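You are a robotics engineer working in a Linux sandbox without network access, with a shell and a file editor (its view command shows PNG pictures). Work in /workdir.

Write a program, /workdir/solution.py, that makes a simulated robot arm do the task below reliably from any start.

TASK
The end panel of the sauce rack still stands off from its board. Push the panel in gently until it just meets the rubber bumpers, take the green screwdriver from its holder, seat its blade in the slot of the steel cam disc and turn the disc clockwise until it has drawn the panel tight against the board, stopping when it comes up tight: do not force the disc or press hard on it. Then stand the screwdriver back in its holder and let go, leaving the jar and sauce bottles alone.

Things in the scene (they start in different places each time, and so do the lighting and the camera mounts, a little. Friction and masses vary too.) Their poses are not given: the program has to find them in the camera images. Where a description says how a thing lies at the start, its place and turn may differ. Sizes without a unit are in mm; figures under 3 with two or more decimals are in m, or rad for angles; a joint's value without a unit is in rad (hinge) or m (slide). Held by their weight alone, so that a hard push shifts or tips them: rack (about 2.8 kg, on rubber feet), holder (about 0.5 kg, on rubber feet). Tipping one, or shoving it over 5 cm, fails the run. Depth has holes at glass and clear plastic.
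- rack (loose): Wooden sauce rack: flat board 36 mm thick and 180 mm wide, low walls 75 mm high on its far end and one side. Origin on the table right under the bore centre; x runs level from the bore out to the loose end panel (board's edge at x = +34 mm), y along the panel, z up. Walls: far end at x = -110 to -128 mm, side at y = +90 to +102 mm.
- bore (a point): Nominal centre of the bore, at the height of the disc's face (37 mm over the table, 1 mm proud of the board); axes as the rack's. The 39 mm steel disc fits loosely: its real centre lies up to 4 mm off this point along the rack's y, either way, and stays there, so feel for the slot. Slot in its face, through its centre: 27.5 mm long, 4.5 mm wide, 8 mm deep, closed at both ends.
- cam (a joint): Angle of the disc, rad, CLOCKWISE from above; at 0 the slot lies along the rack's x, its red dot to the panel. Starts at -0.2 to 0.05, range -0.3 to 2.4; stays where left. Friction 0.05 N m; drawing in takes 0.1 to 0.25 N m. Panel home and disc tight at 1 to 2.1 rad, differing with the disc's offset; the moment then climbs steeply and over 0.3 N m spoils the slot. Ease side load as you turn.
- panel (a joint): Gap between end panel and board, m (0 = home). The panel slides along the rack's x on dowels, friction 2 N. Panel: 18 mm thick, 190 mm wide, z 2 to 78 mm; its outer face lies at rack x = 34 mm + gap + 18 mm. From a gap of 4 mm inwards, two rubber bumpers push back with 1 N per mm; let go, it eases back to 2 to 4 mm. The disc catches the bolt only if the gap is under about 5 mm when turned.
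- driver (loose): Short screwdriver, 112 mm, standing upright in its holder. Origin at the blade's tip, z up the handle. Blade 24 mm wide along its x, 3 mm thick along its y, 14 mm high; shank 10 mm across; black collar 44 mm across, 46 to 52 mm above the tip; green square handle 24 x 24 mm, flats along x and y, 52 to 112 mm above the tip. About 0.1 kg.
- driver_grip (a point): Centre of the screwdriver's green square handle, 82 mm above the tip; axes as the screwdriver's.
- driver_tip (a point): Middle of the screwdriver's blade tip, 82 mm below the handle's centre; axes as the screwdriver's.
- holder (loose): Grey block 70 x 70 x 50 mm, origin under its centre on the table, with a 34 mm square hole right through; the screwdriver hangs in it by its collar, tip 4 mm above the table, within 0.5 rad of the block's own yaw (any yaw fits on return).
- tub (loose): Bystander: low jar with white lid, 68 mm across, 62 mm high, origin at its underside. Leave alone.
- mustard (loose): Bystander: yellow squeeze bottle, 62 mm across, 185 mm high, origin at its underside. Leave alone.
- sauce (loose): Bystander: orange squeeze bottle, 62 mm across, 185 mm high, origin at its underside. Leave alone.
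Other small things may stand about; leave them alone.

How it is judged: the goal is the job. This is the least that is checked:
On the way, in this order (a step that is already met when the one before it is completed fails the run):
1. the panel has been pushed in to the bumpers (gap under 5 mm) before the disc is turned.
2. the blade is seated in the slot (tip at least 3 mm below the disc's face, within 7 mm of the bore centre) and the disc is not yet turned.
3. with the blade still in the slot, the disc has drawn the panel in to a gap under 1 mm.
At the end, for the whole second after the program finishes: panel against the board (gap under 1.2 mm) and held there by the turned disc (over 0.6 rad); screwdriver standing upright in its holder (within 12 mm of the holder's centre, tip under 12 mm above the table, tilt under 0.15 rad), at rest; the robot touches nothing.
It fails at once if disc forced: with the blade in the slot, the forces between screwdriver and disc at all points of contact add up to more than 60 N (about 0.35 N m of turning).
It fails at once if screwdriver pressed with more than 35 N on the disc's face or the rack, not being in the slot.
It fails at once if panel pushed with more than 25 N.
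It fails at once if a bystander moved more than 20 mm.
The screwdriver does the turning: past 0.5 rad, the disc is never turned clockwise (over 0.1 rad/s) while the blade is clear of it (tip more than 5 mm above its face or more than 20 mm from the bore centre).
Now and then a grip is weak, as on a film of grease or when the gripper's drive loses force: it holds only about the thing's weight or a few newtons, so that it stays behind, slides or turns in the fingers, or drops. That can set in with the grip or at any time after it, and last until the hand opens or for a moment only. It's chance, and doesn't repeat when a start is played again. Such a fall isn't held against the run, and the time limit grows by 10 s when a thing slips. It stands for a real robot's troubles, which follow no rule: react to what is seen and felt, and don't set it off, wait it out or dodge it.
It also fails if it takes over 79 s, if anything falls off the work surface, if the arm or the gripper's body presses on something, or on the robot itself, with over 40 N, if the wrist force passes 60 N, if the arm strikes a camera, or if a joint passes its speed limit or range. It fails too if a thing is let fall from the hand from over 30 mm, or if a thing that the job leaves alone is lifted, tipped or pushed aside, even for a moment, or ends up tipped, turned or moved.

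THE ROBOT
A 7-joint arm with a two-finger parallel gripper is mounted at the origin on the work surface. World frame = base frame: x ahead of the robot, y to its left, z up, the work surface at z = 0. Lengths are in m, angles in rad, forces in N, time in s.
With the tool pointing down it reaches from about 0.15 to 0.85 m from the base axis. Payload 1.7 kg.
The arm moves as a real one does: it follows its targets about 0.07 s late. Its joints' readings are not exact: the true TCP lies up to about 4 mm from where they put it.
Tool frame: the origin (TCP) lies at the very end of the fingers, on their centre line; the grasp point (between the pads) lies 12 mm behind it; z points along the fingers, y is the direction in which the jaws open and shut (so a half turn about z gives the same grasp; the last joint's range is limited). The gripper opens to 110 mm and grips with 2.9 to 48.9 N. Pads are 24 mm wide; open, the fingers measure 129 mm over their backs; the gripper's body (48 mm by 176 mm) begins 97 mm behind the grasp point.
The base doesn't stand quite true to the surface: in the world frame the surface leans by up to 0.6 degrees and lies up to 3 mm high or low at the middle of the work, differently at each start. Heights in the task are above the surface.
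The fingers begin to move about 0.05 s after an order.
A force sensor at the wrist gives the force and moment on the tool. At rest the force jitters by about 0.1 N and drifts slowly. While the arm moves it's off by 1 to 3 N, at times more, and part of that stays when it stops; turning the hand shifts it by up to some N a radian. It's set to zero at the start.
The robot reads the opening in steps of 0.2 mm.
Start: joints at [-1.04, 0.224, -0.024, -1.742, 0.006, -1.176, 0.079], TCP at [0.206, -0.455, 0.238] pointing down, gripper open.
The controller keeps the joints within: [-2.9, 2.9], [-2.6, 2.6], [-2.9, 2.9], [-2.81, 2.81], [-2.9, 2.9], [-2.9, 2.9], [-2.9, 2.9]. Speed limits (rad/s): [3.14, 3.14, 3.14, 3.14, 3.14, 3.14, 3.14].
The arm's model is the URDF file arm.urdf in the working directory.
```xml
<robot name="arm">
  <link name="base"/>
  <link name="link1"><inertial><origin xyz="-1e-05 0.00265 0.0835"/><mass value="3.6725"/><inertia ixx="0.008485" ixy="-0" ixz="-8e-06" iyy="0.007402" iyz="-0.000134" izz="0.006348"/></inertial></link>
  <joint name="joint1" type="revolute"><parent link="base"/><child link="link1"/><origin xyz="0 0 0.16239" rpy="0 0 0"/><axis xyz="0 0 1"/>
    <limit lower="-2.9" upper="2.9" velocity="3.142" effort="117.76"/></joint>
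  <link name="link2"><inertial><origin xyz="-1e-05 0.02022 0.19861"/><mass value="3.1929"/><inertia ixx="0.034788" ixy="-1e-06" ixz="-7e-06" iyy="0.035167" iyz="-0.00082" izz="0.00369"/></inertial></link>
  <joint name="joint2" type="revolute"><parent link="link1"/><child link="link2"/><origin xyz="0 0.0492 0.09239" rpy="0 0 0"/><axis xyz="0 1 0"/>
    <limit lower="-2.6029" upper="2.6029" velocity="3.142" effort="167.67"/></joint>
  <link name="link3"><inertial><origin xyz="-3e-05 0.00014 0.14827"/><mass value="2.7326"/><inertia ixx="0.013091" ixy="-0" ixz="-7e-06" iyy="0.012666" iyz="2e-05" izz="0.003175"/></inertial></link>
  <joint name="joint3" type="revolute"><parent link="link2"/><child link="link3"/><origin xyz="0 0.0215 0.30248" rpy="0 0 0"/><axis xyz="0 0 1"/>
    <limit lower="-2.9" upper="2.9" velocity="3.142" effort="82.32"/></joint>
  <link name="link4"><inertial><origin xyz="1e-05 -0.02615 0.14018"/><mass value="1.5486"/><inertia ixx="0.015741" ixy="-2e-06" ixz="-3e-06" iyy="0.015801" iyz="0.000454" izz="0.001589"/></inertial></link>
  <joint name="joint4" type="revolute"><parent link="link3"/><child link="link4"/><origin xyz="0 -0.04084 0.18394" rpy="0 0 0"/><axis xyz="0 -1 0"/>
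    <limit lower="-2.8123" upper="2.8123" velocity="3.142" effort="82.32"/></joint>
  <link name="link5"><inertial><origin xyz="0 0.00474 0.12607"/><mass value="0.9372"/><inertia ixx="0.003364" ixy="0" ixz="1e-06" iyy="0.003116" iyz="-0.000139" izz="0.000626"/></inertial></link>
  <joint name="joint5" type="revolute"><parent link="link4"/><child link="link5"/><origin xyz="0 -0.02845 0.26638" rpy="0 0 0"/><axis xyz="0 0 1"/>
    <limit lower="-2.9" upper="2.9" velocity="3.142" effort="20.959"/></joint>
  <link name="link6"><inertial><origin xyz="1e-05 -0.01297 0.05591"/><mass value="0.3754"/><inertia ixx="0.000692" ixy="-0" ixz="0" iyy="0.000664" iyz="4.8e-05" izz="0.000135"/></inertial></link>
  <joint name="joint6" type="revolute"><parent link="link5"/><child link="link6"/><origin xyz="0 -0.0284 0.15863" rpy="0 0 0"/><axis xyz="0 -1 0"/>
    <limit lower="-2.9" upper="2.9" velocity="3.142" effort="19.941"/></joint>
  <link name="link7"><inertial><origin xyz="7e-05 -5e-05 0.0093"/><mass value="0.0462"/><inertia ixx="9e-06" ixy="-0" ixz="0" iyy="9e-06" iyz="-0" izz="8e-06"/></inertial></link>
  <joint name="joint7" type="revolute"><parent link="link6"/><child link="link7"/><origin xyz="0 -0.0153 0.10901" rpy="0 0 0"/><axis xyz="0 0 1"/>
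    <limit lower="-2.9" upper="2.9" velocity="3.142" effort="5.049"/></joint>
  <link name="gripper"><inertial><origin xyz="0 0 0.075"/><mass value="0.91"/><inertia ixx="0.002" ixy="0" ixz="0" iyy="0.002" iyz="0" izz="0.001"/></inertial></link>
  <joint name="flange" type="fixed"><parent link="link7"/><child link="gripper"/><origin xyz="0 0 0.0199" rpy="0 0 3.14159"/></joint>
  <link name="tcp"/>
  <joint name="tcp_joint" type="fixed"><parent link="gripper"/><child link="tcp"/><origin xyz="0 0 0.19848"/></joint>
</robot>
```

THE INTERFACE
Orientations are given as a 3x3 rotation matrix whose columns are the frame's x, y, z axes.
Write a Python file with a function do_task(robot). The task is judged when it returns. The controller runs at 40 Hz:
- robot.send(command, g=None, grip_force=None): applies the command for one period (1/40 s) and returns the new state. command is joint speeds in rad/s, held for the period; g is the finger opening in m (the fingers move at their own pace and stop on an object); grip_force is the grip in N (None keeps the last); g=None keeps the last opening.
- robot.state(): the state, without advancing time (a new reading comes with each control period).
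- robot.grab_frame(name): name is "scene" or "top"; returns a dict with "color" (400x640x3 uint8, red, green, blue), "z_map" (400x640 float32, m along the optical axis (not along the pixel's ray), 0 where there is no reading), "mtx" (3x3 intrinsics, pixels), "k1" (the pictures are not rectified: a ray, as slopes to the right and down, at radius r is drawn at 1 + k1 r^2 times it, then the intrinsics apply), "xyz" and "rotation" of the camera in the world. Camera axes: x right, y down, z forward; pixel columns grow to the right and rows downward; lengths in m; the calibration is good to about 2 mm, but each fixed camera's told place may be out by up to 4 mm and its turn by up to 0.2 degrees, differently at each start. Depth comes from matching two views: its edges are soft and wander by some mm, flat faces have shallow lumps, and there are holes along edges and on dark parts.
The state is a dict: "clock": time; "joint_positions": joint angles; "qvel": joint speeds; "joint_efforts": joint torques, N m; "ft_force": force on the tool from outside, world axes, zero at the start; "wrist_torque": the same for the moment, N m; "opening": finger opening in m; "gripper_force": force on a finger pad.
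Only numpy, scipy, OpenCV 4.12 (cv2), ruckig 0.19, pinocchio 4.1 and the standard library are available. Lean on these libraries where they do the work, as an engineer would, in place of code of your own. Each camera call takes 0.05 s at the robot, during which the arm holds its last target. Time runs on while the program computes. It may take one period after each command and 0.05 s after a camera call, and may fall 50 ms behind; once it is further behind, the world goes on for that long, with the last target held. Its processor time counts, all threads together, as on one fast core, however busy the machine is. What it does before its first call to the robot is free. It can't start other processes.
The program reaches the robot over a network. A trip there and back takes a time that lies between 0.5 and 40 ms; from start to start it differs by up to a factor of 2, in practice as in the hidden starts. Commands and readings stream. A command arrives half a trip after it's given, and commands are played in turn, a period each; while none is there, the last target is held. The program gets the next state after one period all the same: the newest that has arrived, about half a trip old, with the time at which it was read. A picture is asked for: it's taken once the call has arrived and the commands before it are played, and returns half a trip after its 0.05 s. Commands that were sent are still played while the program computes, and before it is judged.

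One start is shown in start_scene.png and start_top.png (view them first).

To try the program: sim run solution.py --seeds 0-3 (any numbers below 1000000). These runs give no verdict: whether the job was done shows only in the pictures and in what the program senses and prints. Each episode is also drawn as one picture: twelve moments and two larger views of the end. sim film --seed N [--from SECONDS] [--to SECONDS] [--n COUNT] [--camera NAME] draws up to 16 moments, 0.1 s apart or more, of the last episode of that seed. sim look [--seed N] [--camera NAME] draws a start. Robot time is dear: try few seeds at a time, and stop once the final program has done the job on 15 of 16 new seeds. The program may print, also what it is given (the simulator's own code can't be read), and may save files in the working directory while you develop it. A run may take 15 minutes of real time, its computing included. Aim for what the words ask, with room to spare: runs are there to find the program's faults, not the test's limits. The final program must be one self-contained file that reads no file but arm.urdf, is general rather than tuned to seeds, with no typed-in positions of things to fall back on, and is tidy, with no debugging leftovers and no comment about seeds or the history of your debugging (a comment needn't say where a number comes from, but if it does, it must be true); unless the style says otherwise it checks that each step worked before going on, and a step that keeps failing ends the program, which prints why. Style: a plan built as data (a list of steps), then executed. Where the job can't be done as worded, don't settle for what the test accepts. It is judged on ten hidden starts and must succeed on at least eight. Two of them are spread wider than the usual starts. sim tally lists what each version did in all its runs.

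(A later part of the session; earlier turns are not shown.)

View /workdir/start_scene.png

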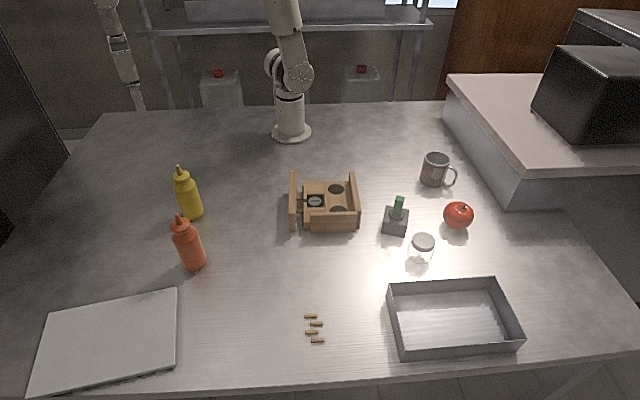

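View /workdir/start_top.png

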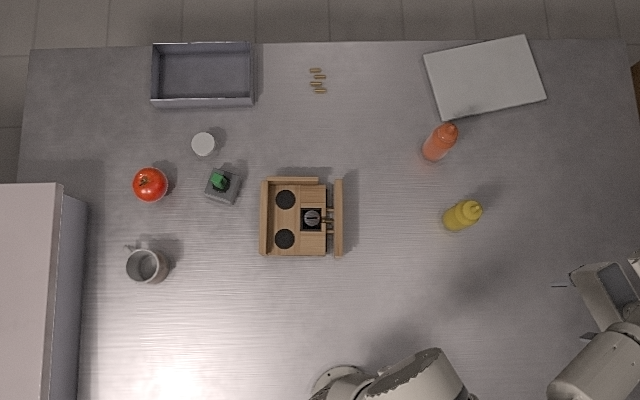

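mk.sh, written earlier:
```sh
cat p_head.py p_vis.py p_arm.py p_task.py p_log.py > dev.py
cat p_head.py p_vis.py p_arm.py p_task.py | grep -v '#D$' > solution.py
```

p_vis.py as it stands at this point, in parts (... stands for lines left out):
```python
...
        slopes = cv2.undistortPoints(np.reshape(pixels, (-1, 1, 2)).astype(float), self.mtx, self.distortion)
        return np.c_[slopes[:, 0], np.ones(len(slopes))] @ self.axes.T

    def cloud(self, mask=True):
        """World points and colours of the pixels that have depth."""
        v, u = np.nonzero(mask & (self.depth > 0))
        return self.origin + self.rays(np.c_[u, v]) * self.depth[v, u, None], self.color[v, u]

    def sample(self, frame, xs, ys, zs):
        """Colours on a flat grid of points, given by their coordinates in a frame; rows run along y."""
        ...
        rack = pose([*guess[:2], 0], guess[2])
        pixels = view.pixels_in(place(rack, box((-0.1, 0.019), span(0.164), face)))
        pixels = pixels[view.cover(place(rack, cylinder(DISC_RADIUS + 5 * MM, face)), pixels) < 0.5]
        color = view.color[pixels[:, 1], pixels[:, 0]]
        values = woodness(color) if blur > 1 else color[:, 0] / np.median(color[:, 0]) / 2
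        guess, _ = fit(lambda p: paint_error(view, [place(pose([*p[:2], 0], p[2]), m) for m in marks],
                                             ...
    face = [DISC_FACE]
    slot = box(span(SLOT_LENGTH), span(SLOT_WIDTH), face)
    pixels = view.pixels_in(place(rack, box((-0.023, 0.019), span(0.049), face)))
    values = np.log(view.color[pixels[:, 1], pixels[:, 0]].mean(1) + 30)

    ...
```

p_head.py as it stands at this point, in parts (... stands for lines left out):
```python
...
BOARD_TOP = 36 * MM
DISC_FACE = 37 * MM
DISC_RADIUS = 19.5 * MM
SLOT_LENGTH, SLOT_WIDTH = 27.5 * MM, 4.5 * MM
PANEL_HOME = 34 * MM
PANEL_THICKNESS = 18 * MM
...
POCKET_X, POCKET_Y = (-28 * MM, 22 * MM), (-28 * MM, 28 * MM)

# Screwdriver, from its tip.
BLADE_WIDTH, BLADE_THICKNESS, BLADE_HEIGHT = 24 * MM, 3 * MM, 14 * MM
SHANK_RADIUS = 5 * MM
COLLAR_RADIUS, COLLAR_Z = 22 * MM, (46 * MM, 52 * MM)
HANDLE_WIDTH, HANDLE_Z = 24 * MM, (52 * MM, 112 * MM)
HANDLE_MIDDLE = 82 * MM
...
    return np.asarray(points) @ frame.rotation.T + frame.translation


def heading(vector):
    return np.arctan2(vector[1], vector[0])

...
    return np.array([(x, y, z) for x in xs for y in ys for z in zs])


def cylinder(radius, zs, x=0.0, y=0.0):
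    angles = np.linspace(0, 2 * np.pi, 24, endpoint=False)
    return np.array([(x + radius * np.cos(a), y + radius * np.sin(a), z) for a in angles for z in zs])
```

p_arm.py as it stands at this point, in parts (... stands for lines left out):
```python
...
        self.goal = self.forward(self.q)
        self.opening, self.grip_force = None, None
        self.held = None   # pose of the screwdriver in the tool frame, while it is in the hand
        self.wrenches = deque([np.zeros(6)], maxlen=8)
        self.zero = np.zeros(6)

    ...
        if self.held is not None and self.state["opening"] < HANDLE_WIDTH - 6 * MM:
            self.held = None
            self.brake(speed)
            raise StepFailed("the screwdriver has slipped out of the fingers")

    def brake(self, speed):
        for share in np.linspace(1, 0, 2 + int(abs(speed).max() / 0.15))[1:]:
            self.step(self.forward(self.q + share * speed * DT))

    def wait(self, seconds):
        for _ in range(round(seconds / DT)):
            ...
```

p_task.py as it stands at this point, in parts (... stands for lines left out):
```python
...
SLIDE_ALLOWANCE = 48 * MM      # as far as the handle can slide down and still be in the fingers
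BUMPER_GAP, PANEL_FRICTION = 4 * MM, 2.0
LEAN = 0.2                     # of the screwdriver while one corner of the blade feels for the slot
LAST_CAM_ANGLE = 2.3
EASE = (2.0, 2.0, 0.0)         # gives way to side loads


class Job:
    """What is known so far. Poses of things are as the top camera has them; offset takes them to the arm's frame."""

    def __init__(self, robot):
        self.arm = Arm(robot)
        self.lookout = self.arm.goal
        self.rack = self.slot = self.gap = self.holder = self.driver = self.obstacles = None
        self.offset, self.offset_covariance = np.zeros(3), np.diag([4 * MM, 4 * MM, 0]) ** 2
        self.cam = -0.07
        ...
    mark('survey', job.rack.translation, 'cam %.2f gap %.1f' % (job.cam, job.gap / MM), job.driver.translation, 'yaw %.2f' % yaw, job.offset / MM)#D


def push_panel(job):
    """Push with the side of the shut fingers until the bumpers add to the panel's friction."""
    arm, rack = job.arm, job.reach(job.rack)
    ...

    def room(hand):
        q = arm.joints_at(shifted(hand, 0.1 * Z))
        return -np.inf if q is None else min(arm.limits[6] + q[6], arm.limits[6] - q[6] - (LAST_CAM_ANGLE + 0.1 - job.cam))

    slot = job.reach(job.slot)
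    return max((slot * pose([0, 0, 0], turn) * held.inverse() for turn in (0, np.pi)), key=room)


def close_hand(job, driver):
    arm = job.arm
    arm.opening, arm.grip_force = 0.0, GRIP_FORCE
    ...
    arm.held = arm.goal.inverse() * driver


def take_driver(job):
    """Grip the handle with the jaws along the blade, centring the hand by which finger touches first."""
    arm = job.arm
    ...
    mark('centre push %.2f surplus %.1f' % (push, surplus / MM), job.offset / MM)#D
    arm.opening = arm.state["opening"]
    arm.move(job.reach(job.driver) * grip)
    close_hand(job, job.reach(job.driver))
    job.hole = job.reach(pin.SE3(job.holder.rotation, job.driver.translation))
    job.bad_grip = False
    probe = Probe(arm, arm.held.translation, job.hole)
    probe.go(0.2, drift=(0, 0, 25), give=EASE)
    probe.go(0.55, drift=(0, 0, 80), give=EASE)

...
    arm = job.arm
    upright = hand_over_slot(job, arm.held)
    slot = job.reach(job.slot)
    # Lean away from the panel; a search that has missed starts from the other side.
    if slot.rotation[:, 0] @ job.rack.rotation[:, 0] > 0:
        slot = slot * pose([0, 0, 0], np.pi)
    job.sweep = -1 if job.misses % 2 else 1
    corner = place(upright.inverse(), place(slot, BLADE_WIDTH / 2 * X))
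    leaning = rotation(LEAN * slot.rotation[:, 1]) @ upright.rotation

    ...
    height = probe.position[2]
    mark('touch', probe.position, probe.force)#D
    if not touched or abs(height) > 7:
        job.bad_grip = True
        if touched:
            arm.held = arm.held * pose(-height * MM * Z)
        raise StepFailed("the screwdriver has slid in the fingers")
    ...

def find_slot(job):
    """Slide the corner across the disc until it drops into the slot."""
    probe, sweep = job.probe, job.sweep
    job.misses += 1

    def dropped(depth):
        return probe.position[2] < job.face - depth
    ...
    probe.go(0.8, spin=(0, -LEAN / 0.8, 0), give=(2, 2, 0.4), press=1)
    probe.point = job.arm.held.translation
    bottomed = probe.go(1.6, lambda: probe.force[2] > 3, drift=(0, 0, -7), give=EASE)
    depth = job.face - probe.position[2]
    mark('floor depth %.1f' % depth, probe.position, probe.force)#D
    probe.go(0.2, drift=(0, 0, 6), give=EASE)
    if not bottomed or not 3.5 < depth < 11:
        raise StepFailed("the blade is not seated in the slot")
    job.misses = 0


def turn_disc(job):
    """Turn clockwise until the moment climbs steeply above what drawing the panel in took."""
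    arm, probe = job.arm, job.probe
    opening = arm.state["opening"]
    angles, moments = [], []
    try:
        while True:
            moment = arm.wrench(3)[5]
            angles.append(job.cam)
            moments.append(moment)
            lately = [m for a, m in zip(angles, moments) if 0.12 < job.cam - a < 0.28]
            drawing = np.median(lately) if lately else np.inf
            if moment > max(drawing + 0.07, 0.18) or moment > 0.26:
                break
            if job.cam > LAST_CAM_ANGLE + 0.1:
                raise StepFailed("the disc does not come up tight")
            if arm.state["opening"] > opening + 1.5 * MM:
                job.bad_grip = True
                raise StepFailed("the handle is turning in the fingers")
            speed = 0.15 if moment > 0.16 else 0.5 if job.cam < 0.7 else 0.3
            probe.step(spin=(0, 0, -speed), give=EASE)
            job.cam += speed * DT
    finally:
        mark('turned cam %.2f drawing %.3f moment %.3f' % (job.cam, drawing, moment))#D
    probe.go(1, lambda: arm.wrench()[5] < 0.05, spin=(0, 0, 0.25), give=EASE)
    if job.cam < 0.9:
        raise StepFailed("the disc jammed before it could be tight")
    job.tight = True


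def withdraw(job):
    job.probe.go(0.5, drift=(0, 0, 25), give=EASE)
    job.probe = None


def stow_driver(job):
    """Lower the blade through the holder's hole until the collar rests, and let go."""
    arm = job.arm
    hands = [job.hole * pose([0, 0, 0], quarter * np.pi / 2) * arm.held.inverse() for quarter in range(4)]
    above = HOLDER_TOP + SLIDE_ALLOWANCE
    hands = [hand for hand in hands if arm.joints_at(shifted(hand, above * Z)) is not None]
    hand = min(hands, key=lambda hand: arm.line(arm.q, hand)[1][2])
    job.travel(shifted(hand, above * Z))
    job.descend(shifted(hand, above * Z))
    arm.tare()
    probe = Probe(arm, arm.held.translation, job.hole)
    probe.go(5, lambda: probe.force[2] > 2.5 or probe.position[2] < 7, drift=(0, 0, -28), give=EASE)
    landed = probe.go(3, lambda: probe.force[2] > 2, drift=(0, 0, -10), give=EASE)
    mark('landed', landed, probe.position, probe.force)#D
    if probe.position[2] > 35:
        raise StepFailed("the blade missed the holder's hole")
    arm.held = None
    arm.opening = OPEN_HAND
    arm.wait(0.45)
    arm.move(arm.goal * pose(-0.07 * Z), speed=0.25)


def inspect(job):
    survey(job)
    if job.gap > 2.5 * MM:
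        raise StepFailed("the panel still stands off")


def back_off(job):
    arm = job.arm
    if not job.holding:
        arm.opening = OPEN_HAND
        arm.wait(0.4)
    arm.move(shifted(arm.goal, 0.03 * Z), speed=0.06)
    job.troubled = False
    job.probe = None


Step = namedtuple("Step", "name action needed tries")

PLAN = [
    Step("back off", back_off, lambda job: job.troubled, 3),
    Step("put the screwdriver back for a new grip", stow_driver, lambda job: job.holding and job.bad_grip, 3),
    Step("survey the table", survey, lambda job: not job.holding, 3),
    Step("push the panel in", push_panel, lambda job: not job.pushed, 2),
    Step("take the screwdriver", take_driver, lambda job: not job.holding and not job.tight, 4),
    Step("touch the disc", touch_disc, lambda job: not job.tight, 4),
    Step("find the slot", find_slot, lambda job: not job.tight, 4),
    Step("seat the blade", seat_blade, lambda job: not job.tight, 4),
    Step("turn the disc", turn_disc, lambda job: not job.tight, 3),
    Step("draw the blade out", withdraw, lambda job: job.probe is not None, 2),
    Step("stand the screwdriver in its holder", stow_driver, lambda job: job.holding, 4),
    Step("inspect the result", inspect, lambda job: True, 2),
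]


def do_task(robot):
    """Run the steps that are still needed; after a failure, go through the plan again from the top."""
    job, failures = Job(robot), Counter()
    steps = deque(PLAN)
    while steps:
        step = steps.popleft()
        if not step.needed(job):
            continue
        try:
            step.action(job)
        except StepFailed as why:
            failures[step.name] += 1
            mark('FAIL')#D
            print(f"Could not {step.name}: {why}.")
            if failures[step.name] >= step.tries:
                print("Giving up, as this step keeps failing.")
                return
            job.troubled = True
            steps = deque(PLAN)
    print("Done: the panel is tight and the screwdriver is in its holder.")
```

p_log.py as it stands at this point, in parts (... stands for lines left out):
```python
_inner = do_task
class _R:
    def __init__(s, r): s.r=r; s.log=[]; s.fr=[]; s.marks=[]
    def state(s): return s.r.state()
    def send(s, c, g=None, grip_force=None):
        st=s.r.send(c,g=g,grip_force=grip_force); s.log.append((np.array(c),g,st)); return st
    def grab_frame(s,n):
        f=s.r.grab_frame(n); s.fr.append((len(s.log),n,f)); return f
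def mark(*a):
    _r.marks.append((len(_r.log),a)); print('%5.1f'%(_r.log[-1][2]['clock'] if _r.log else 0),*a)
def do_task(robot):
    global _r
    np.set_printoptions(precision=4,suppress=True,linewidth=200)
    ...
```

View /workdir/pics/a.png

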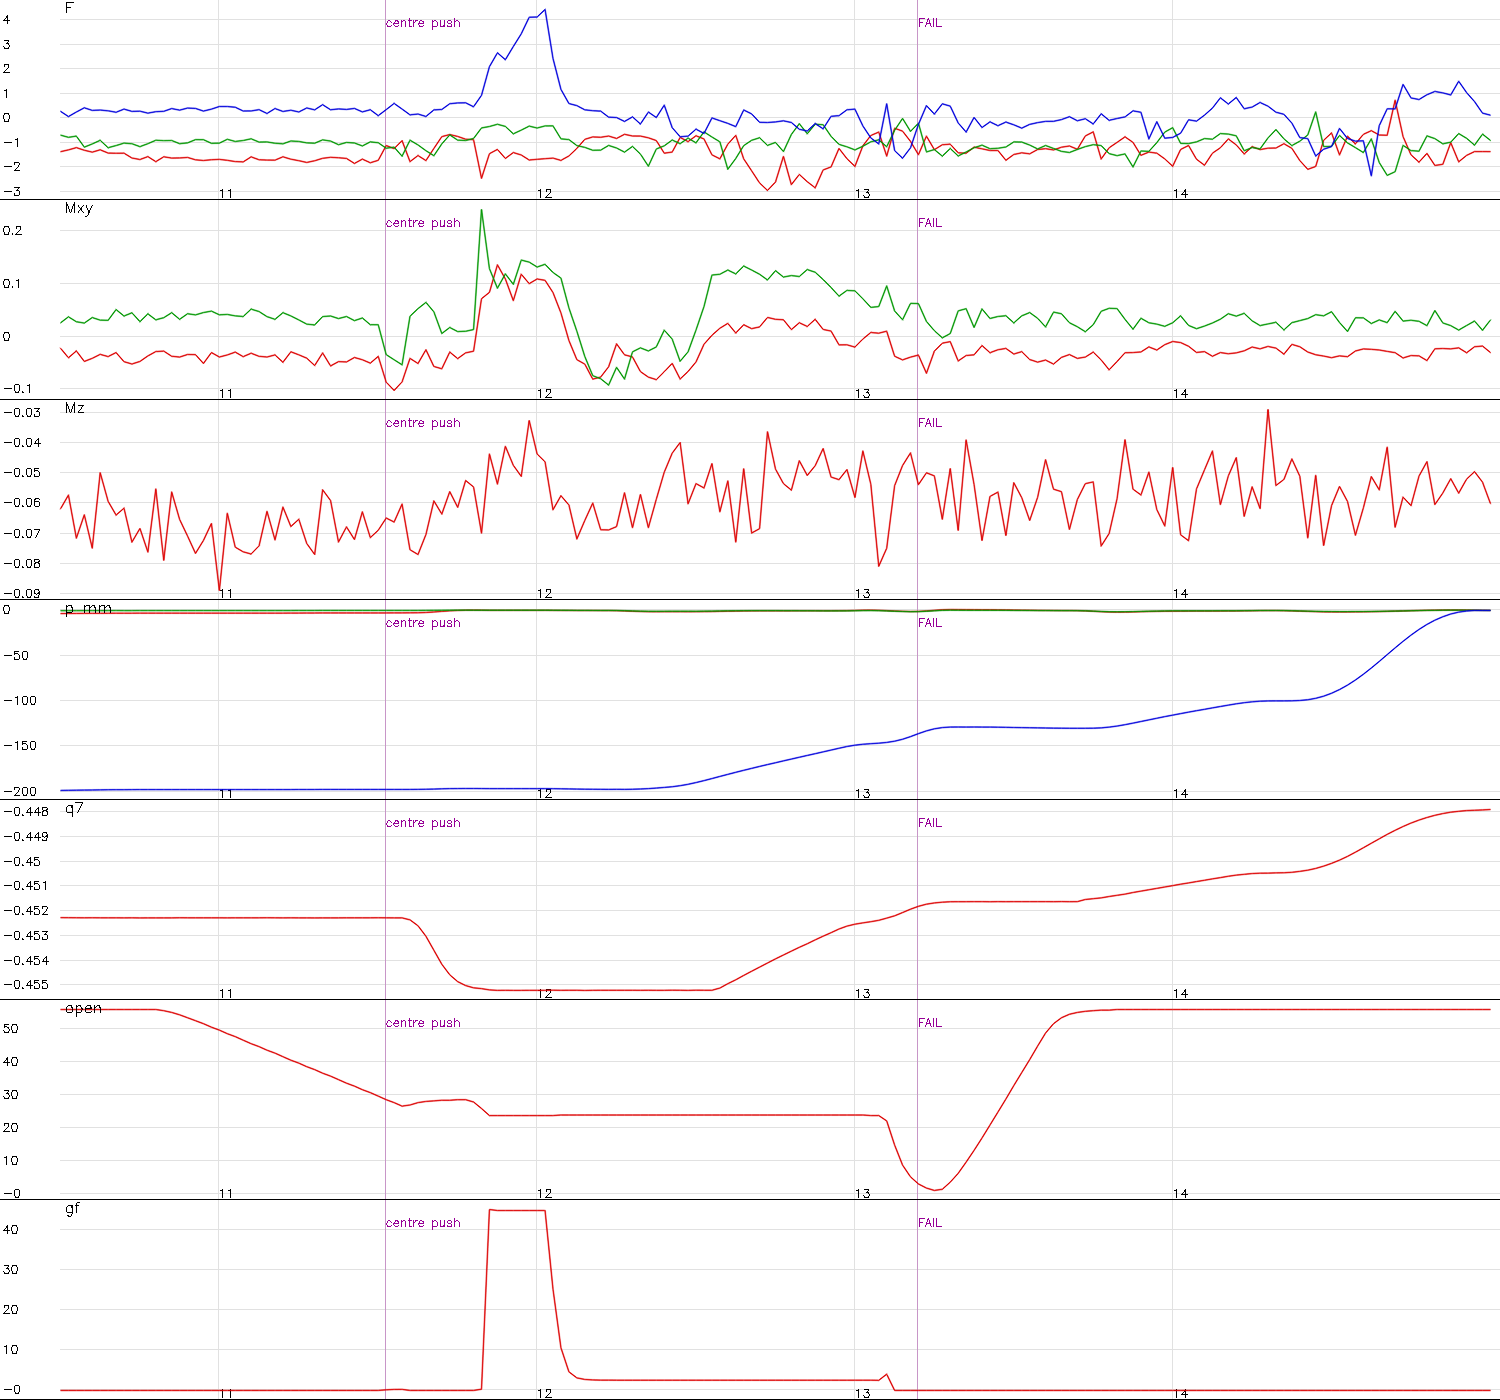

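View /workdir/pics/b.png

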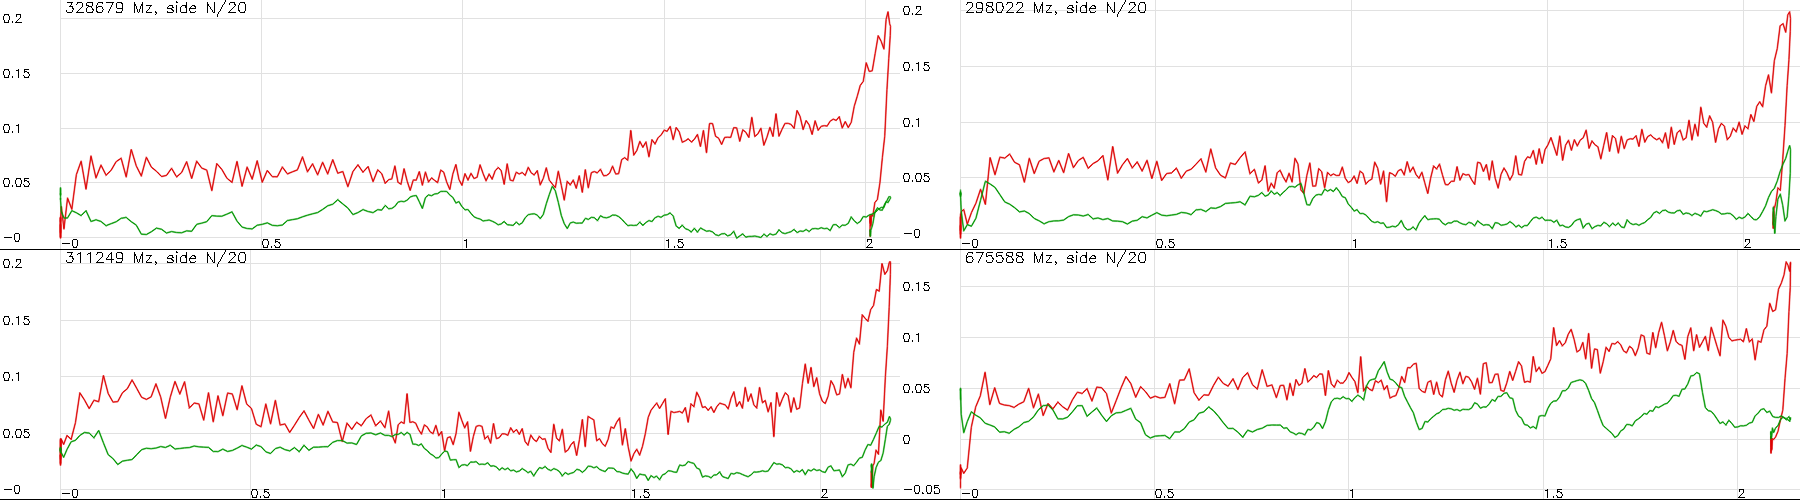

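```bash
cd /workdir; python3 - <<'E'
s=open('p_vis.py').read()
s+='''def green_patches(view, points, pixels):
    """The points of each green patch over the table, the greenest patch first."""
    green = greenness(view.color)
    _, labels = cv2.connectedComponents((green > 0.05).astype(np.uint8))
    green, labels = green[pixels[:, 1], pixels[:, 0]], labels[pixels[:, 1], pixels[:, 0]]
    weights = np.bincount(labels, green * (labels > 0))
    for label in np.argsort(-weights)[:(weights > 3).sum()]:
        patch = labels == label
        yield points[patch & (green > 0.6 * np.percentile(green[patch], 90))]


def fit_loose_driver(view, empty, handle, slot):
    """Pose of a screwdriver that has fallen or is left in the slot, from the points on its handle, the picture,
    and a picture taken before it got there."""
    centre = np.median(handle, axis=0)
    if np.percentile(handle[:, 2], 85) > DISC_FACE + 0.085 and np.linalg.norm((centre - slot.translation)[:2]) < 0.04:
        starts = [slot * pin.SE3(rotation(lean * X), -SLOT_DEPTH * Z) for lean in (-0.18, 0, 0.18)]
        freedoms = np.eye(6)[:, [3]]
    else:
        axis = np.linalg.svd(handle - handle.mean(0), full_matrices=False)[2][0]
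        starts = []
        for up in (axis, -axis):
            across = unit(np.cross(Z, up))
            starts.append(pin.SE3(np.c_[across, np.cross(up, across), up], centre - 0.01 * Z - HANDLE_MIDDLE * up))
        freedoms = np.eye(6)[:, :5]
    pixels = view.pixels_in(np.vstack([place(start, np.r_[HANDLE, COLLAR]) for start in starts]), margin=5)
    values, backdrop = shades(view, pixels), np.c_[shades(empty, pixels), np.ones(len(pixels))]

    def moved(start, p):
        return start * pin.exp6(freedoms @ p)

    def error(driver):
        outside = abs(place(driver.inverse(), handle) - HANDLE_MIDDLE * Z) - np.ptp(HANDLE, axis=0) / 2
        return np.r_[paint_error(view, driver_solids(view, driver), pixels, values, backdrop),
                     outside.max(1) / (3 * MM)]

    scale = np.array([MM] * 3 + [0.02] * 3) @ freedoms
    fits = [fit(lambda p: error(moved(start, p)), 0 * scale, scale, 0.7) for start in starts]
    best = np.argmin([cost for _, cost in fits])
    return moved(starts[best], fits[best][0])


class HeightMap:
    """The height of what stands on the table."""

    CELL, SIZE = 5 * MM, 440

    def __init__(self, points):
        self.heights = np.zeros((self.SIZE, self.SIZE), np.float32)
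        np.maximum.at(self.heights, self.cells(points), points[:, 2])
        self.widened = {}

    def cells(self, points):
        return tuple(np.clip(np.round(points[:, :2] / self.CELL).astype(int) + self.SIZE // 2, 0, self.SIZE - 1).T)

    def clearance(self, points, radius):
        """The least height of the points above anything within a radius of them."""
        width = 2 * round(radius / self.CELL) + 1
        if width not in self.widened:
            self.widened[width] = cv2.dilate(self.heights, cv2.getStructuringElement(cv2.MORPH_ELLIPSE, (width, width)))
        return (points[:, 2] - self.widened[width][self.cells(points)]).min()


'''
s=s.replace('''    def cloud(self, mask=True):
        """World points and colours of the pixels that have depth."""
        v, u = np.nonzero(mask & (self.depth > 0))
        return self.origin + self.rays(np.c_[u, v]) * self.depth[v, u, None], self.color[v, u]
''','''    def relief(self):
        """Points on and over the table, with their heights taken from it, and their pixels."""
        v, u = np.nonzero(self.depth > 0)
        pixels = np.c_[u, v]
        points = self.origin + self.rays(pixels) * self.depth[v, u, None]
        plane = table_plane(points)
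        points[:, 2] -= points[:, :2] @ plane[:2] + plane[2]
        keep = (np.linalg.norm(points[:, :2], axis=1) < 1.0) & (points[:, 2] > -0.02) & (points[:, 2] < 0.22)
        return points[keep], pixels[keep]

    def colors(self, pixels):
        return self.color[pixels[:, 1], pixels[:, 0]]
''').replace("view.color[pixels[:, 1], pixels[:, 0]]","view.colors(pixels)")
open('p_vis.py','w').write(s)

s=open('p_head.py').read()
s=s.replace("SLOT_LENGTH, SLOT_WIDTH = 27.5 * MM, 4.5 * MM","SLOT_LENGTH, SLOT_WIDTH, SLOT_DEPTH = 27.5 * MM, 4.5 * MM, 8 * MM")
s=s.replace("BLADE_WIDTH, BLADE_THICKNESS, BLADE_HEIGHT = 24 * MM, 3 * MM, 14 * MM\nSHANK_RADIUS = 5 * MM\n","BLADE_WIDTH = 24 * MM\n")
s=s.replace("def heading(","def unit(vector):\n    return vector / np.linalg.norm(vector)\n\n\ndef heading(")
s=s.replace("def cylinder(","def lattice(xs, ys, zs):\n    return np.stack(np.meshgrid(xs, ys, zs), -1).reshape(-1, 3).astype(float)\n\n\ndef cylinder(") if 0 else s
open('p_head.py','w').write(s)

s=open('p_arm.py').read()
s=s.replace('''        self.wrenches = deque''','''        self.grip_sound = False   # until anything casts doubt on that pose
        self.wrenches = deque''')
s=s.replace('''            raise StepFailed("the screwdriver has slipped out of the fingers")
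''','''            raise StepFailed("the screwdriver has slipped out of the fingers")
        if self.held is not None and self.grip_sound and self.state["gripper_force"] < self.grip_force / 3:
            self.grip_sound = False
            self.brake(speed)
            raise StepFailed("the grip has gone weak")
''')
s=s.replace("np.linspace(1, 0, 2 + int(abs(speed).max() / 0.15))[1:]","np.linspace(1, 0, 2 + int(abs(speed).max() / 0.2))[1:]")
open('p_arm.py','w').write(s)

s=open('p_task.py').read()
def sub(a,b,new):
    global s
    i=s.index(a);j=s.index(b,i);s=s[:i]+new+s[j:]
sub("class Job:","def push_panel",'''def hand_outline(opening):
    """Points over the fingers, and over the gripper's body and the wrist, in the tool frame."""
    fingers = box(span(2 * FINGER_HALF_WIDTH), span(opening + 10 * MM), np.linspace(0, -FINGER_LENGTH, 12))
    body = box(np.linspace(-0.024, 0.024, 3), np.linspace(-0.088, 0.088, 10), -FINGER_LENGTH - np.linspace(0, 0.09, 5))
    return fingers, np.r_[body, cylinder(0.055, np.linspace(-0.2, -0.36, 7))]


class Job:
    """What is known so far. Poses of things are as the top camera has them; offset takes them to the arm's frame."""

    def __init__(self, robot):
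        self.arm = Arm(robot)
        self.lookout = self.arm.goal
        self.first_view = self.other_greens = self.obstacles = None
        self.rack = self.slot = self.gap = self.holder = None
        self.cam = -0.07
        self.driver = None         # its pose when last seen or put down; None once it is lost
        self.hanging = None        # its pose when last it hung in the holder
        self.stripes = 0.0         # how sure the cameras are of the way the blade lies
        self.offset, self.offset_covariance = np.zeros(3), np.diag([4 * MM, 4 * MM, 0]) ** 2
        self.probe = None          # the blade, while it is at the disc
        self.face = 0.0            # height at which the probe met the disc
        self.misses = 0
        self.pushed = self.seated = self.tight = self.fallen = self.troubled = False

    @property
    def holding(self):
        return self.arm.held is not None

    @property
    def badly_held(self):
        return self.holding and not self.arm.grip_sound

    @property
    def sweep(self):
        """The way in which the blade crosses the slot: each search that misses reverses it."""
        return -1 if self.misses % 2 else 1

    def reach(self, thing):
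        return shifted(thing, self.offset)

    def learn_offset(self, direction, surplus):
        """A touch has found something further along a direction than expected."""
        gain = self.offset_covariance @ direction / (direction @ self.offset_covariance @ direction + (1.2 * MM) ** 2)
        self.offset += gain * surplus
        self.offset_covariance -= np.outer(gain, direction @ self.offset_covariance)

    def clearance(self, hand, points, radius):
        return self.obstacles.clearance(place(hand, points) - self.offset, radius)

    def travel(self, target):
        """Rise above all that stands on the way, and cross to above the target."""
        arm = self.arm
        outline = np.vstack(hand_outline(arm.opening))
        if self.holding:
            outline = np.r_[outline, place(arm.held, np.r_[COLLAR, box(span(BLADE_WIDTH), [0], [0])])]
        at, _ = arm.line(arm.q, target)
        way = [at(s) for s in np.linspace(0, 1, 30)]
        height = max(hand.translation[2] - self.clearance(hand, outline, 0.03) for hand in way) + 0.045
        height = max(height, target.translation[2])
        if height > arm.goal.translation[2] + 2 * MM:
            arm.move(shifted(arm.goal, (height - arm.goal.translation[2]) * Z))
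        arm.move(shifted(target, (height - target.translation[2]) * Z))

    def descend(self, target, speed=0.2):
        """Move through what should be free space, minding the force."""
        arm = self.arm
        before = arm.wrench(6)[:3]
        if arm.move(target, speed, until=lambda: np.linalg.norm(arm.wrench()[:3] - before) > 9):
            raise StepFailed("the hand met something on its way down")


def find_driver(job, top, scene, points, pixels):
    """Set the screwdriver's pose and whether it is out of its holder; returns how the two cameras disagree."""
    patches = list(green_patches(top, points, pixels))
    if job.other_greens is None:
        tall = [patch for patch in patches if abs(np.percentile(patch[:, 2], 85) - HANGING_TIP - HANDLE_Z[1]) < 0.015]
        patches, others = tall[:1], [patch for patch in patches if tall and patch is not tall[0]]
    else:
        others = job.other_greens
        patches = [patch for patch in patches
                   if all(np.linalg.norm(patch.mean(0) - other.mean(0)) > 0.02 for other in others)]
    if not patches:
        raise StepFailed("the screwdriver is not in view")
    handle, job.other_greens = patches[0], others
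    centre = np.median(handle[:, :2], axis=0)
    job.fallen = job.holder is not None and (
        np.linalg.norm(centre - job.holder.translation[:2]) > 0.025
        or abs(np.percentile(handle[:, 2], 85) - HANGING_TIP - HANDLE_Z[1]) > 0.015)
    if job.fallen:
        job.driver = fit_loose_driver(top, job.first_view, handle, job.rack_slot())
        return np.zeros(2)
    job.holder = fit_holder(points, centre if job.holder is None else job.holder.translation[:2])
    yaw, places = fit_hanging_driver([top, scene], job.holder)
    stripes = sum(stripe_evidence(view, pose([*xy, HANGING_TIP], yaw)) for view, xy in zip([top, scene], places))
    job.stripes = abs(stripes)
    job.driver = job.hanging = pose([*places[0], HANGING_TIP], yaw + (np.pi / 2 if stripes < 0 else 0))
    return places[-1] - places[0]


def survey(job):
    """Find the screwdriver, the rack, the slot and the panel from the pose where the arm hides nothing."""
    first = job.first_view is None
    if not first:
        job.travel(job.lookout)
        job.arm.move(job.lookout)
        job.arm.wait(0.1)
    top, scene = job.arm.look("top"), job.arm.look("scene")
    points, pixels = top.relief()
    guess = rough_rack(points, top.colors(pixels)) if first else [*job.rack.translation[:2], heading(job.rack.rotation[:, 0])]
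    disagreement = find_driver(job, top, scene, points, pixels)
    job.obstacles = HeightMap(points[points[:, 2] > 0.01])
    if job.fallen:
        local = place(job.driver.inverse(), points)
        on_driver = (np.linalg.norm(local[:, :2], axis=1) < 0.028) & (abs(local[:, 2] - 0.06) < 0.065)
        job.obstacles = HeightMap(points[(points[:, 2] > 0.01) & ~on_driver])
        mark('fallen', job.driver.translation, job.driver.rotation[:, 2])#D
        return
    x, y, yaw = fit_rack(top, guess)
    job.rack = pose([x, y, 0], yaw)
    x, y, angle = fit_disc(top, job.rack, -job.cam)
    job.disc, job.cam = np.array([x, y, DISC_FACE]), -angle
    job.gap = fit_gap(top, job.rack, points)
    if first:
        # Go part of the way to the scene camera's opinion; less so along its line of sight.
        job.offset[:2] = np.clip(disagreement, -0.015, 0.015) * [0.3, 0.5]
        job.first_view = top
    mark('survey', job.rack.translation, 'disc %.1f cam %.2f gap %.1f' % (y / MM, job.cam, job.gap / MM), job.driver.translation, 'yaw %.2f stripes %.3f' % (heading(job.driver.rotation[:, 0]), job.stripes), job.offset / MM)#D


''')
s=s.replace("job.rack_slot()","job.slot").replace("self.rack = self.slot = self.gap","self.rack = self.disc = self.gap").replace('''    @property
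    def sweep''','''    @property
    def slot(self):
        return self.rack * pose(self.disc, -self.cam)

    @property
    def sweep''')
sub("def close_hand","def take_driver",'''def close_hand(job, held):
    arm = job.arm
    arm.opening, arm.grip_force = 0.0, GRIP_FORCE
    arm.wait(0.45)
    if abs(arm.state["opening"] - HANDLE_WIDTH) > 2 * MM:
        raise StepFailed("the fingers did not close on the flats of the handle")
    arm.held, arm.grip_sound = held, True


def pick_up_fallen(job):
    """Grip a fallen screwdriver at a slant, so that it can then be turned upright over the holder."""
    arm, driver = job.arm, job.reach(job.driver)
    across, _, axis = driver.rotation.T
    standing = axis[2] > 0.95
    below = np.cross(axis, across) * -np.sign(np.cross(axis, across)[2])
    opening = OPEN_HAND if standing else HANDLE_WIDTH + 22 * MM
    fingers, body = hand_outline(opening)

    def hands():
        for slant in [0.0] if standing else [0.85, 1.0, 0.7, 1.15, 0.5, 1.3, 0.3]:
            forward = np.sin(slant) * below - np.cos(slant) * axis
            grip = place(driver, (GRIP_HEIGHT + 12 * MM + 12 * MM * np.sin(slant)) * Z) + 12 * MM * forward
            for jaws in (across, -across):
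                hand = pin.SE3(np.c_[np.cross(jaws, forward), jaws, forward], grip)
                if forward[2] < -0.5 and arm.joints_at(shifted(hand, 0.1 * Z)) is not None:
                    yield shifted(hand, max(0, 3 * MM - place(hand, fingers)[:, 2].min()) * Z)

    def room(hand):
        return min(job.clearance(hand, fingers, 0) + 0.01, job.clearance(hand, body, 0.015) - 0.01, 0)

    hand = max(hands(), key=room, default=None)
    if hand is None or job.clearance(hand, body, 0.01) < 0:
        raise StepFailed("the hand cannot get at the screwdriver where it lies")
    mark('pick', hand.rotation[:, 2], hand.translation, room(hand))#D
    arm.opening = opening
    job.travel(hand)
    job.descend(shifted(hand, 0.02 * Z))
    arm.tare()
    if arm.move(hand, speed=0.02, until=lambda: arm.wrench()[2] > 4):
        arm.move(shifted(arm.tcp, 2 * MM * Z))
    close_hand(job, arm.goal.inverse() * driver)
    job.driver = None
    arm.move(shifted(arm.goal, 0.02 * (axis if standing else Z)), speed=0.05)
    arm.grip_sound = False


''')
s=s.replace('''    close_hand(job, job.reach(job.driver))
    job.hole = job.reach(pin.SE3(job.holder.rotation, job.driver.translation))
    job.bad_grip = False
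    probe = Probe(arm, arm.held.translation, job.hole)
''','''    close_hand(job, grip.inverse())
    job.driver, job.misses = None, 0
    probe = Probe(arm, arm.held.translation, job.reach(job.hanging))
''')
s=s.replace("    job.sweep = -1 if job.misses % 2 else 1\n","").replace("    # Lean away from the panel; a search that has missed starts from the other side.\n","    # The probe's x is made to point away from the panel, and the handle leans that way.\n")
s=s.replace('''        job.bad_grip = True
        if touched:''','''        arm.grip_sound = False
        if touched:''')
s=s.replace('''    probe, sweep = job.probe, job.sweep
    job.misses += 1
''','''    probe, sweep = job.probe, job.sweep
    job.misses += 1
''')
s=s.replace("    job.misses = 0\n\n\ndef turn_disc","    job.seated = True\n\n\ndef turn_disc")
sub("def turn_disc","Step = namedtuple",'''def turn_disc(job):
    """Turn clockwise until the moment climbs steeply. The moment's zero wanders as the hand turns,
    so the climb is measured from the levels seen just before: the idle disc's and that of drawing in."""
    arm, probe = job.arm, job.probe
    opening, start = arm.state["opening"], job.cam
    history = []

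    def level(ago):
        moments = [moment for cam, moment in history if 0 <= job.cam - ago - cam < 0.15]
        return np.median(moments) if len(moments) > 3 else None

    while True:
        moment, drawing = arm.wrench(3)[5], level(0.12)
        if job.cam > start + 0.15:
            history.append((job.cam, moment))
        limit = 0.22
        if drawing is not None:
            idle = min(m for m in map(level, np.arange(0.12, 0.9, 0.15)) if m is not None)
            limit = min(max(drawing + 0.07, idle + 0.135), MAX_MOMENT)
            if job.cam < start + 0.4 and drawing < 0.015:
                job.cam, job.seated = start, False
                raise StepFailed("the blade turns without the disc")
        if moment > limit:
            break
        if job.cam > LAST_CAM_ANGLE:
            raise StepFailed("the disc does not come up tight")
        if arm.state["opening"] > opening + 1.5 * MM:
            arm.grip_sound = False
            raise StepFailed("the handle is turning in the fingers")
        speed = 0.15 if moment > limit - 0.04 else 0.5 if job.cam < 0.8 else 0.3
        job.cam += speed * DT
        probe.step(spin=(0, 0, -speed), give=EASE)
    mark('turned cam %.2f drawing %s moment %.3f' % (job.cam, drawing, moment))#D
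    job.tight = job.cam > FIRST_TIGHT_ANGLE
    unwind(job)
    if not job.tight:
        raise StepFailed("the disc jammed before it could be tight")


def unwind(job):
    """Turn back just until the blade no longer bears on the slot's sides."""
    for _ in range(round(0.6 / DT)):
        if job.arm.wrench()[5] < 0.05:
            break
        job.cam -= 0.25 * DT
        job.probe.step(spin=(0, 0, 0.25), give=EASE)


def regrip_in_slot(job):
    """Stand the screwdriver on the slot's floor and open the fingers for an instant."""
    arm, probe, held = job.arm, job.probe, job.arm.held
    unwind(job)
    probe.go(2, lambda: probe.position[2] < job.floor + 0.3, drift=(0, 0, -8), give=EASE)
    job.regrips += 1
    arm.held, arm.opening = None, arm.state["opening"] + job.regrips * 5 * MM
    arm.wait(0.1 + 0.05 * job.regrips)
    close_hand(job, held)
    probe.go(0.2, drift=(0, 0, 6), give=EASE)
    job.troubled = False


def withdraw(job):
    job.probe.go(0.5, drift=(0, 0, 25), give=EASE)
    job.probe, job.seated = None, False


def stow_driver(job):
    """Lower the blade through the holder's hole until the collar rests, and let go."""
    arm, hole = job.arm, job.reach(job.hanging)
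    arm.grip_sound = False
    slanted = arm.held.rotation[2, 2] > -0.98
    tip = place(hole.inverse(), place(arm.goal, arm.held.translation))
    if slanted or np.linalg.norm(tip[:2]) > 5 * MM:
        # Back the way it came out if that can be; a slanted hand takes whichever side has room for it.
        hands = [hole * pose([0, 0, 0], turn * np.pi / 4) * arm.held.inverse() for turn in (0, 4, 2, 6, 1, 3, 5, 7)]
        body = hand_outline(OPEN_HAND)[1]
        hands.sort(key=lambda hand: -min(job.clearance(hand, body, 0.02), 0.02))
        hand = next((hand for hand in hands if arm.joints_at(shifted(hand, 0.1 * Z)) is not None), None)
        if hand is None:
            raise StepFailed("the hand cannot bring the screwdriver to the holder")
        above = shifted(hand, (HOLDER_TOP + (0.015 if slanted else SLIDE_ALLOWANCE)) * Z)
        job.travel(above)
        job.descend(above)
        arm.tare()
    probe = Probe(arm, arm.held.translation, hole)
    # The blade is least sure along the pads, so that is the way to search if it lands beside the hole.
    along_pads = unit(np.cross(arm.goal.rotation[:, 1], Z))
    for shift in (9, -18, 27, -36, None):
        probe.go(5, lambda: probe.force[2] > 3 or probe.position[2] < 7, drift=(0, 0, -25), give=EASE)
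        probe.go(2, lambda: probe.force[2] > 2, drift=(0, 0, -10), give=EASE)
        mark('landed', probe.position, probe.force)#D
        if probe.position[2] < (28 if slanted else 39):
            break
        if shift is None:
            raise StepFailed("the blade does not find the holder's hole")
        arm.move(shifted(arm.goal, 6 * MM * Z))
        arm.move(shifted(arm.goal, shift * MM * along_pads), speed=0.05)
    put = arm.goal * arm.held
    arm.held, arm.opening = None, OPEN_HAND
    arm.wait(0.45)
    arm.move(arm.goal * pose(-0.06 * Z), speed=0.25)
    # It is where it hung before only if it went in as expected; else the cameras have to look.
    if not job.fallen and shift == 9 and abs(probe.position[2]) < np.inf:
        job.driver = job.hanging = pose(job.hanging.translation, heading(put.rotation[:, 0]))


def inspect(job):
    survey(job)
    if job.fallen:
        raise StepFailed("the screwdriver is not in its holder")
    if job.gap > 2.8 * MM:
        job.tight = False
        raise StepFailed("the panel still stands off")


def back_off(job):
    """Get clear of whatever the failed step was touching."""
    arm = job.arm
    if not job.holding:
        job.driver, job.seated, arm.opening = None, False, OPEN_HAND
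        arm.wait(0.3)
    if job.probe is not None or not job.holding:
        arm.move(shifted(arm.goal, 0.02 * Z), speed=0.06)
    if job.holding and job.misses >= 2:
        # The screwdriver does not sit in the hand as thought. If the stripes were faint, try the blade the other way.
        arm.grip_sound = False
        if job.stripes < 0.02:
            arm.held = arm.held * pose([0, 0, 0], np.pi / 2)
        job.misses = 0
    job.probe, job.troubled = None, False


''')
s=s.replace("shift == 9 and abs(probe.position[2]) < np.inf","shift == 9")
s=s.replace("LAST_CAM_ANGLE = 2.3\n","FIRST_TIGHT_ANGLE, LAST_CAM_ANGLE = 0.9, 2.35\nMAX_MOMENT = 0.26\n").replace("LAST_CAM_ANGLE + 0.1 - job.cam","LAST_CAM_ANGLE - job.cam")
s=s.replace("    depth = job.face - probe.position[2]\n","    job.floor = probe.position[2]\n    depth = job.face - job.floor\n").replace("self.face = 0.0            # height at which the probe met the disc\n        self.misses = 0","self.face = self.floor = 0.0   # heights at which it met the disc and the slot's floor\n        self.misses = self.regrips = 0")
sub("PLAN = [","def do_task",'''PLAN = [
    # These only run after something has gone wrong.
    Step("renew the grip in the slot", regrip_in_slot, lambda job: job.badly_held and job.seated, 3),
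    Step("back off", back_off, lambda job: job.troubled and not (job.holding and job.seated), 4),
    Step("put the screwdriver back for a new grip", stow_driver, lambda job: job.badly_held, 3),
    Step("survey the table", survey, lambda job: not job.holding and job.driver is None, 3),
    Step("pick the fallen screwdriver up", pick_up_fallen, lambda job: job.fallen, 3),
    Step("put the fallen screwdriver in its holder", stow_driver, lambda job: job.fallen, 3),
    Step("check on the fallen screwdriver", check_stowed, lambda job: job.fallen and not job.tight, 3),

    Step("push the panel in", push_panel, lambda job: not job.pushed, 2),
    Step("take the screwdriver", take_driver, lambda job: not job.holding and not job.tight, 4),
    Step("touch the disc", touch_disc, lambda job: not job.seated and not job.tight, 4),
    Step("find the slot", find_slot, lambda job: not job.seated and not job.tight, 4),
    Step("seat the blade", seat_blade, lambda job: not job.seated and not job.tight, 4),
    Step("turn the disc", turn_disc, lambda job: not job.tight, 4),
    Step("draw the blade out", withdraw, lambda job: job.seated, 3),
    Step("stand the screwdriver in its holder", stow_driver, lambda job: job.holding, 3),
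    Step("inspect the result", inspect, lambda job: True, 3),
]


''')
s=s.replace('''def inspect(job):
    survey(job)
    if job.fallen:
        raise StepFailed("the screwdriver is not in its holder")
''','''def check_stowed(job):
    survey(job)
    if job.fallen:
        raise StepFailed("the screwdriver is not in its holder")


def inspect(job):
    check_stowed(job)
''')
open('p_task.py','w').write(s)

s=open('p_log.py').read()
s=s.replace("        st=s.r.send(c,g=g,grip_force=grip_force);","""        g,grip_force=s.inject(g,grip_force)
        st=s.r.send(c,g=g,grip_force=grip_force);""").replace("    def state(s)","""    def inject(s,g,f):
        if not getattr(s,'fault',None): return g,f
        after,delay,kind=s.fault
        hits=[i for i,a in s.marks if a[0].startswith(after)]
        if not hits: return g,f
        t=(len(s.log)-hits[0])*DT-delay
        if t<0: return g,f
        if kind=='drop':
            if t<.3: return .04,f
            s.fault=None
        if kind=='slide':
            if t<.03: return .0255,f
            s.fault=None
        if kind=='weak':
            if g>.025: s.fault=None
            else: return g,2.9
        return g,f
    def state(s)""").replace("f=s.r.grab_frame(n);","f=s.r.grab_frame(n)\n        if not s.fr: s.fault=FAULTS.get(int(abs(f['xyz'][0]*1e7)%1e6)); print('fault',s.fault)\n       ")
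open('p_log.py','w').write(s)
E
cat > faults.py <<'E'
FAULTS={571481:('centre',2.9,'drop'),382324:('turned',3.3,'drop'),659299:('floor',3,'weak'),242587:('turned',.1,'drop')}
E
sed -i 's/p_log.py > dev/faults.py p_log.py > dev/' mk.sh; sh mk.sh; sim run dev.py --seeds 8-11
```

```text
seed 8: ran (42.88 s, 0.73 s of it while the program computed)
  peaks (forces smoothed over 0.04 s; joint_speed as a share of its limit): {'wrist_N': 14.12, 'joint_speed': 0.49}
  printed:
    fault ('centre', 2.9, 'drop')
      0.0 survey [0.475  0.0181 0.    ] disc -0.9 cam -0.12 gap 14.7 [0.3688 0.2322 0.004 ] yaw -0.46 stripes 0.074 [1.7781 0.1003 0.    ]
      6.6 pushed fr 2.48 true gap 3.0 vis gap 3.7 [ 1.8994 -0.5924  0.    ]
     11.2 centre push -0.67 surplus -0.9 [ 0.974  -0.6977  0.    ]
     14.2 FAIL
    Could not touch the disc: the grip has gone weak.
     14.8 FAIL
    Could not put the screwdriver back for a new grip: the screwdriver has slipped out of the fingers.
     18.2 fallen [0.4741 0.0181 0.029 ] [-0.0147 -0.0045  0.9999]
     18.2 pick [ 0.0147  0.0045 -0.9999] [0.4741 0.0171 0.093 ] 0
     23.5 FAIL
    Could not pick the fallen screwdriver up: the fingers did not close on the flats of the handle.
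     27.2 fallen [0.4741 0.0181 0.029 ] [0.0108 0.0033 0.9999]
     27.2 pick [-0.0108 -0.0033 -0.9999] [0.4758 0.0176 0.093 ] 0
     32.5 FAIL
    Could not pick the fallen screwdriver up: the fingers did not close on the flats of the handle.
     36.3 fallen [0.4741 0.0181 0.029 ] [0.0109 0.0033 0.9999]
     36.3 pick [-0.0109 -0.0033 -0.9999] [0.4758 0.0176 0.093 ] 0
     41.6 FAIL
    Could not pick the fallen screwdriver up: the fingers did not close on the flats of the handle.
    Giving up, as this step keeps failing.
    data/r_571481.pkl
seed 9: ran (40.51 s, 1.18 s of it while the program computed)
  peaks (forces smoothed over 0.04 s; joint_speed as a share of its limit): {'wrist_N': 5.94, 'joint_speed': 0.47}
  printed:
    fault ('turned', 3.3, 'drop')
      0.0 survey [ 0.4892 -0.054   0.    ] disc -0.0 cam 0.01 gap 23.9 [0.5254 0.2328 0.004 ] yaw -0.09 stripes 0.081 [-2.0666  0.4093  0.    ]
      6.8 pushed fr 2.53 true gap 3.0 vis gap 4.1 [-1.3129 -4.0738  0.    ]
     11.5 centre push -0.49 surplus -2.2 [-3.384  -4.3761  0.    ]
     18.4 touch [ 4.9285 -6.7518  1.9847] [0.3637 0.3099 2.9257]
     20.3 caught [5.111  1.1717 0.7703] [-0.0509 -0.0177 -0.3274]
     20.8 sunk [ 4.9886  1.0314 -0.3837] [-0.0075  0.0159 -0.1558]
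     22.1 end [13.0435  1.2157 -1.4199] [-1.8763 -0.2805 -0.2308]
     23.9 floor depth 7.8 [-0.8674  0.6508 -5.8364] [-0.0702  0.9851  4.3683]
     29.5 turned cam 1.92 drawing 0.1089152827145619 moment 0.204
     33.4 FAIL
    Could not stand the screwdriver in its holder: the screwdriver has slipped out of the fingers.
     37.1 survey [ 0.4893 -0.054   0.    ] disc 0.1 cam 1.74 gap 0.6 [0.5224 0.2309 0.004 ] yaw -0.35 stripes 0.081 [-3.384  -4.3761  0.    ]
     38.6 survey [ 0.4893 -0.054   0.    ] disc 0.1 cam 1.74 gap 0.7 [0.5223 0.2308 0.004 ] yaw -0.35 stripes 0.079 [-3.384  -4.3761  0.    ]
    Done: the panel is tight and the screwdriver is in its holder.
    data/r_382324.pkl
seed 10: ran (46.09 s, 0.88 s of it while the program computed)
  peaks (forces smoothed over 0.04 s; joint_speed as a share of its limit): {'wrist_N': 6.02, 'joint_speed': 0.61}
  printed:
    fault ('floor', 3, 'weak')
      0.0 survey [ 0.4969 -0.0624  0.    ] disc 0.3 cam -0.13 gap 16.3 [0.5425 0.2213 0.004 ] yaw -0.24 stripes 0.012 [0.1763 1.373  0.    ]
      6.5 pushed fr 2.42 true gap 3.0 vis gap 3.5 [-0.3671 -1.1246  0.    ]
     11.4 centre push 0.01 surplus 0.9 [ 0.4288 -1.2998  0.    ]
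     18.4 touch [ 5.0135 -6.4923 -0.0764] [0.1747 0.1988 2.0726]
     20.2 caught [ 5.2059 -0.1017 -1.2838] [ 0.0297 -1.202   0.3984]
     20.6 sunk [ 5.2047 -0.0659 -2.4368] [ 0.0975 -2.0443  0.9261]
     21.7 end [11.9077 -0.9408 -2.843 ] [-2.3031 -0.2721 -0.0178]
     23.6 floor depth 8.1 [-2.2281 -0.8413 -8.1428] [-0.0819  0.4183  4.0714]
     26.7 FAIL
    Could not turn the disc: the grip has gone weak.
     30.7 turned cam 1.98 drawing 0.09707651101170833 moment 0.203
     39.8 landed [0.1186 0.2042 0.7563] [-0.6143 -0.1821  2.8253]
     44.2 survey [ 0.497  -0.0624  0.    ] disc 0.1 cam 1.83 gap 0.5 [0.5427 0.2205 0.004 ] yaw -0.26 stripes 0.012 [ 0.4288 -1.2998  0.    ]
    Done: the panel is tight and the screwdriver is in its holder.
    data/r_659299.pkl
seed 11: ran (51.07 s, 0.88 s of it while the program computed)
  peaks (forces smoothed over 0.04 s; joint_speed as a share of its limit): {'wrist_N': 23.0, 'joint_speed': 0.7}
  printed:
    fault ('turned', 0.1, 'drop')
      0.0 survey [ 0.5821 -0.0777  0.    ] disc 1.8 cam -0.16 gap 19.5 [0.3208 0.4    0.004 ] yaw -0.01 stripes 0.070 [ 1.6276 -1.6123  0.    ]
      7.0 pushed fr 2.57 true gap 3.0 vis gap 3.4 [ 1.6543 -1.5199  0.    ]
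     11.2 centre push -0.49 surplus -5.9 [ 7.0169 -2.9394  0.    ]
     12.0 FAIL
    Could not take the screwdriver: the grip has gone weak.
     13.6 landed [  0.3601   0.5742 -14.911 ] [-0.285  -0.2992  3.9925]
     16.6 centre push -0.46 surplus -11.4 [12.4159 -4.3687  0.    ]
     23.8 touch [ 5.0049 -6.7476  3.6342] [0.2123 0.3241 2.2987]
     25.8 caught [5.1996 1.3149 2.4109] [ 0.0047 -0.0186  0.1204]
     26.3 sunk [4.9784 1.1456 1.193 ] [ 0.0415 -0.0241  0.1708]
     27.8 end [14.2389  1.3393  0.3129] [-2.0487 -0.2113 -0.1075]
     29.6 floor depth 7.9 [ 0.0367  0.9103 -4.2631] [-0.1538  0.2784  3.8609]
     35.9 turned cam 2.04 drawing 0.09848838694554891 moment 0.190
     36.1 FAIL
    Could not turn the disc: the grip has gone weak.
     44.6 landed [0.5994 0.3551 5.9503] [-0.0887 -0.0306  2.1043]
     49.1 survey [ 0.582  -0.0777  0.    ] disc 1.3 cam 1.89 gap -0.9 [0.3271 0.3926 0.004 ] yaw -0.06 stripes 0.082 [12.4159 -4.3687  0.    ]
    Done: the panel is tight and the screwdriver is in its holder.
    data/r_242587.pkl
seed 8 drawn, picture: /workdir/pics/film_44_8.png
seed 9 drawn, picture: /workdir/pics/film_44_9.png
seed 10 drawn, picture: /workdir/pics/film_44_10.png
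seed 11 drawn, picture: /workdir/pics/film_44_11.png
4 run
```

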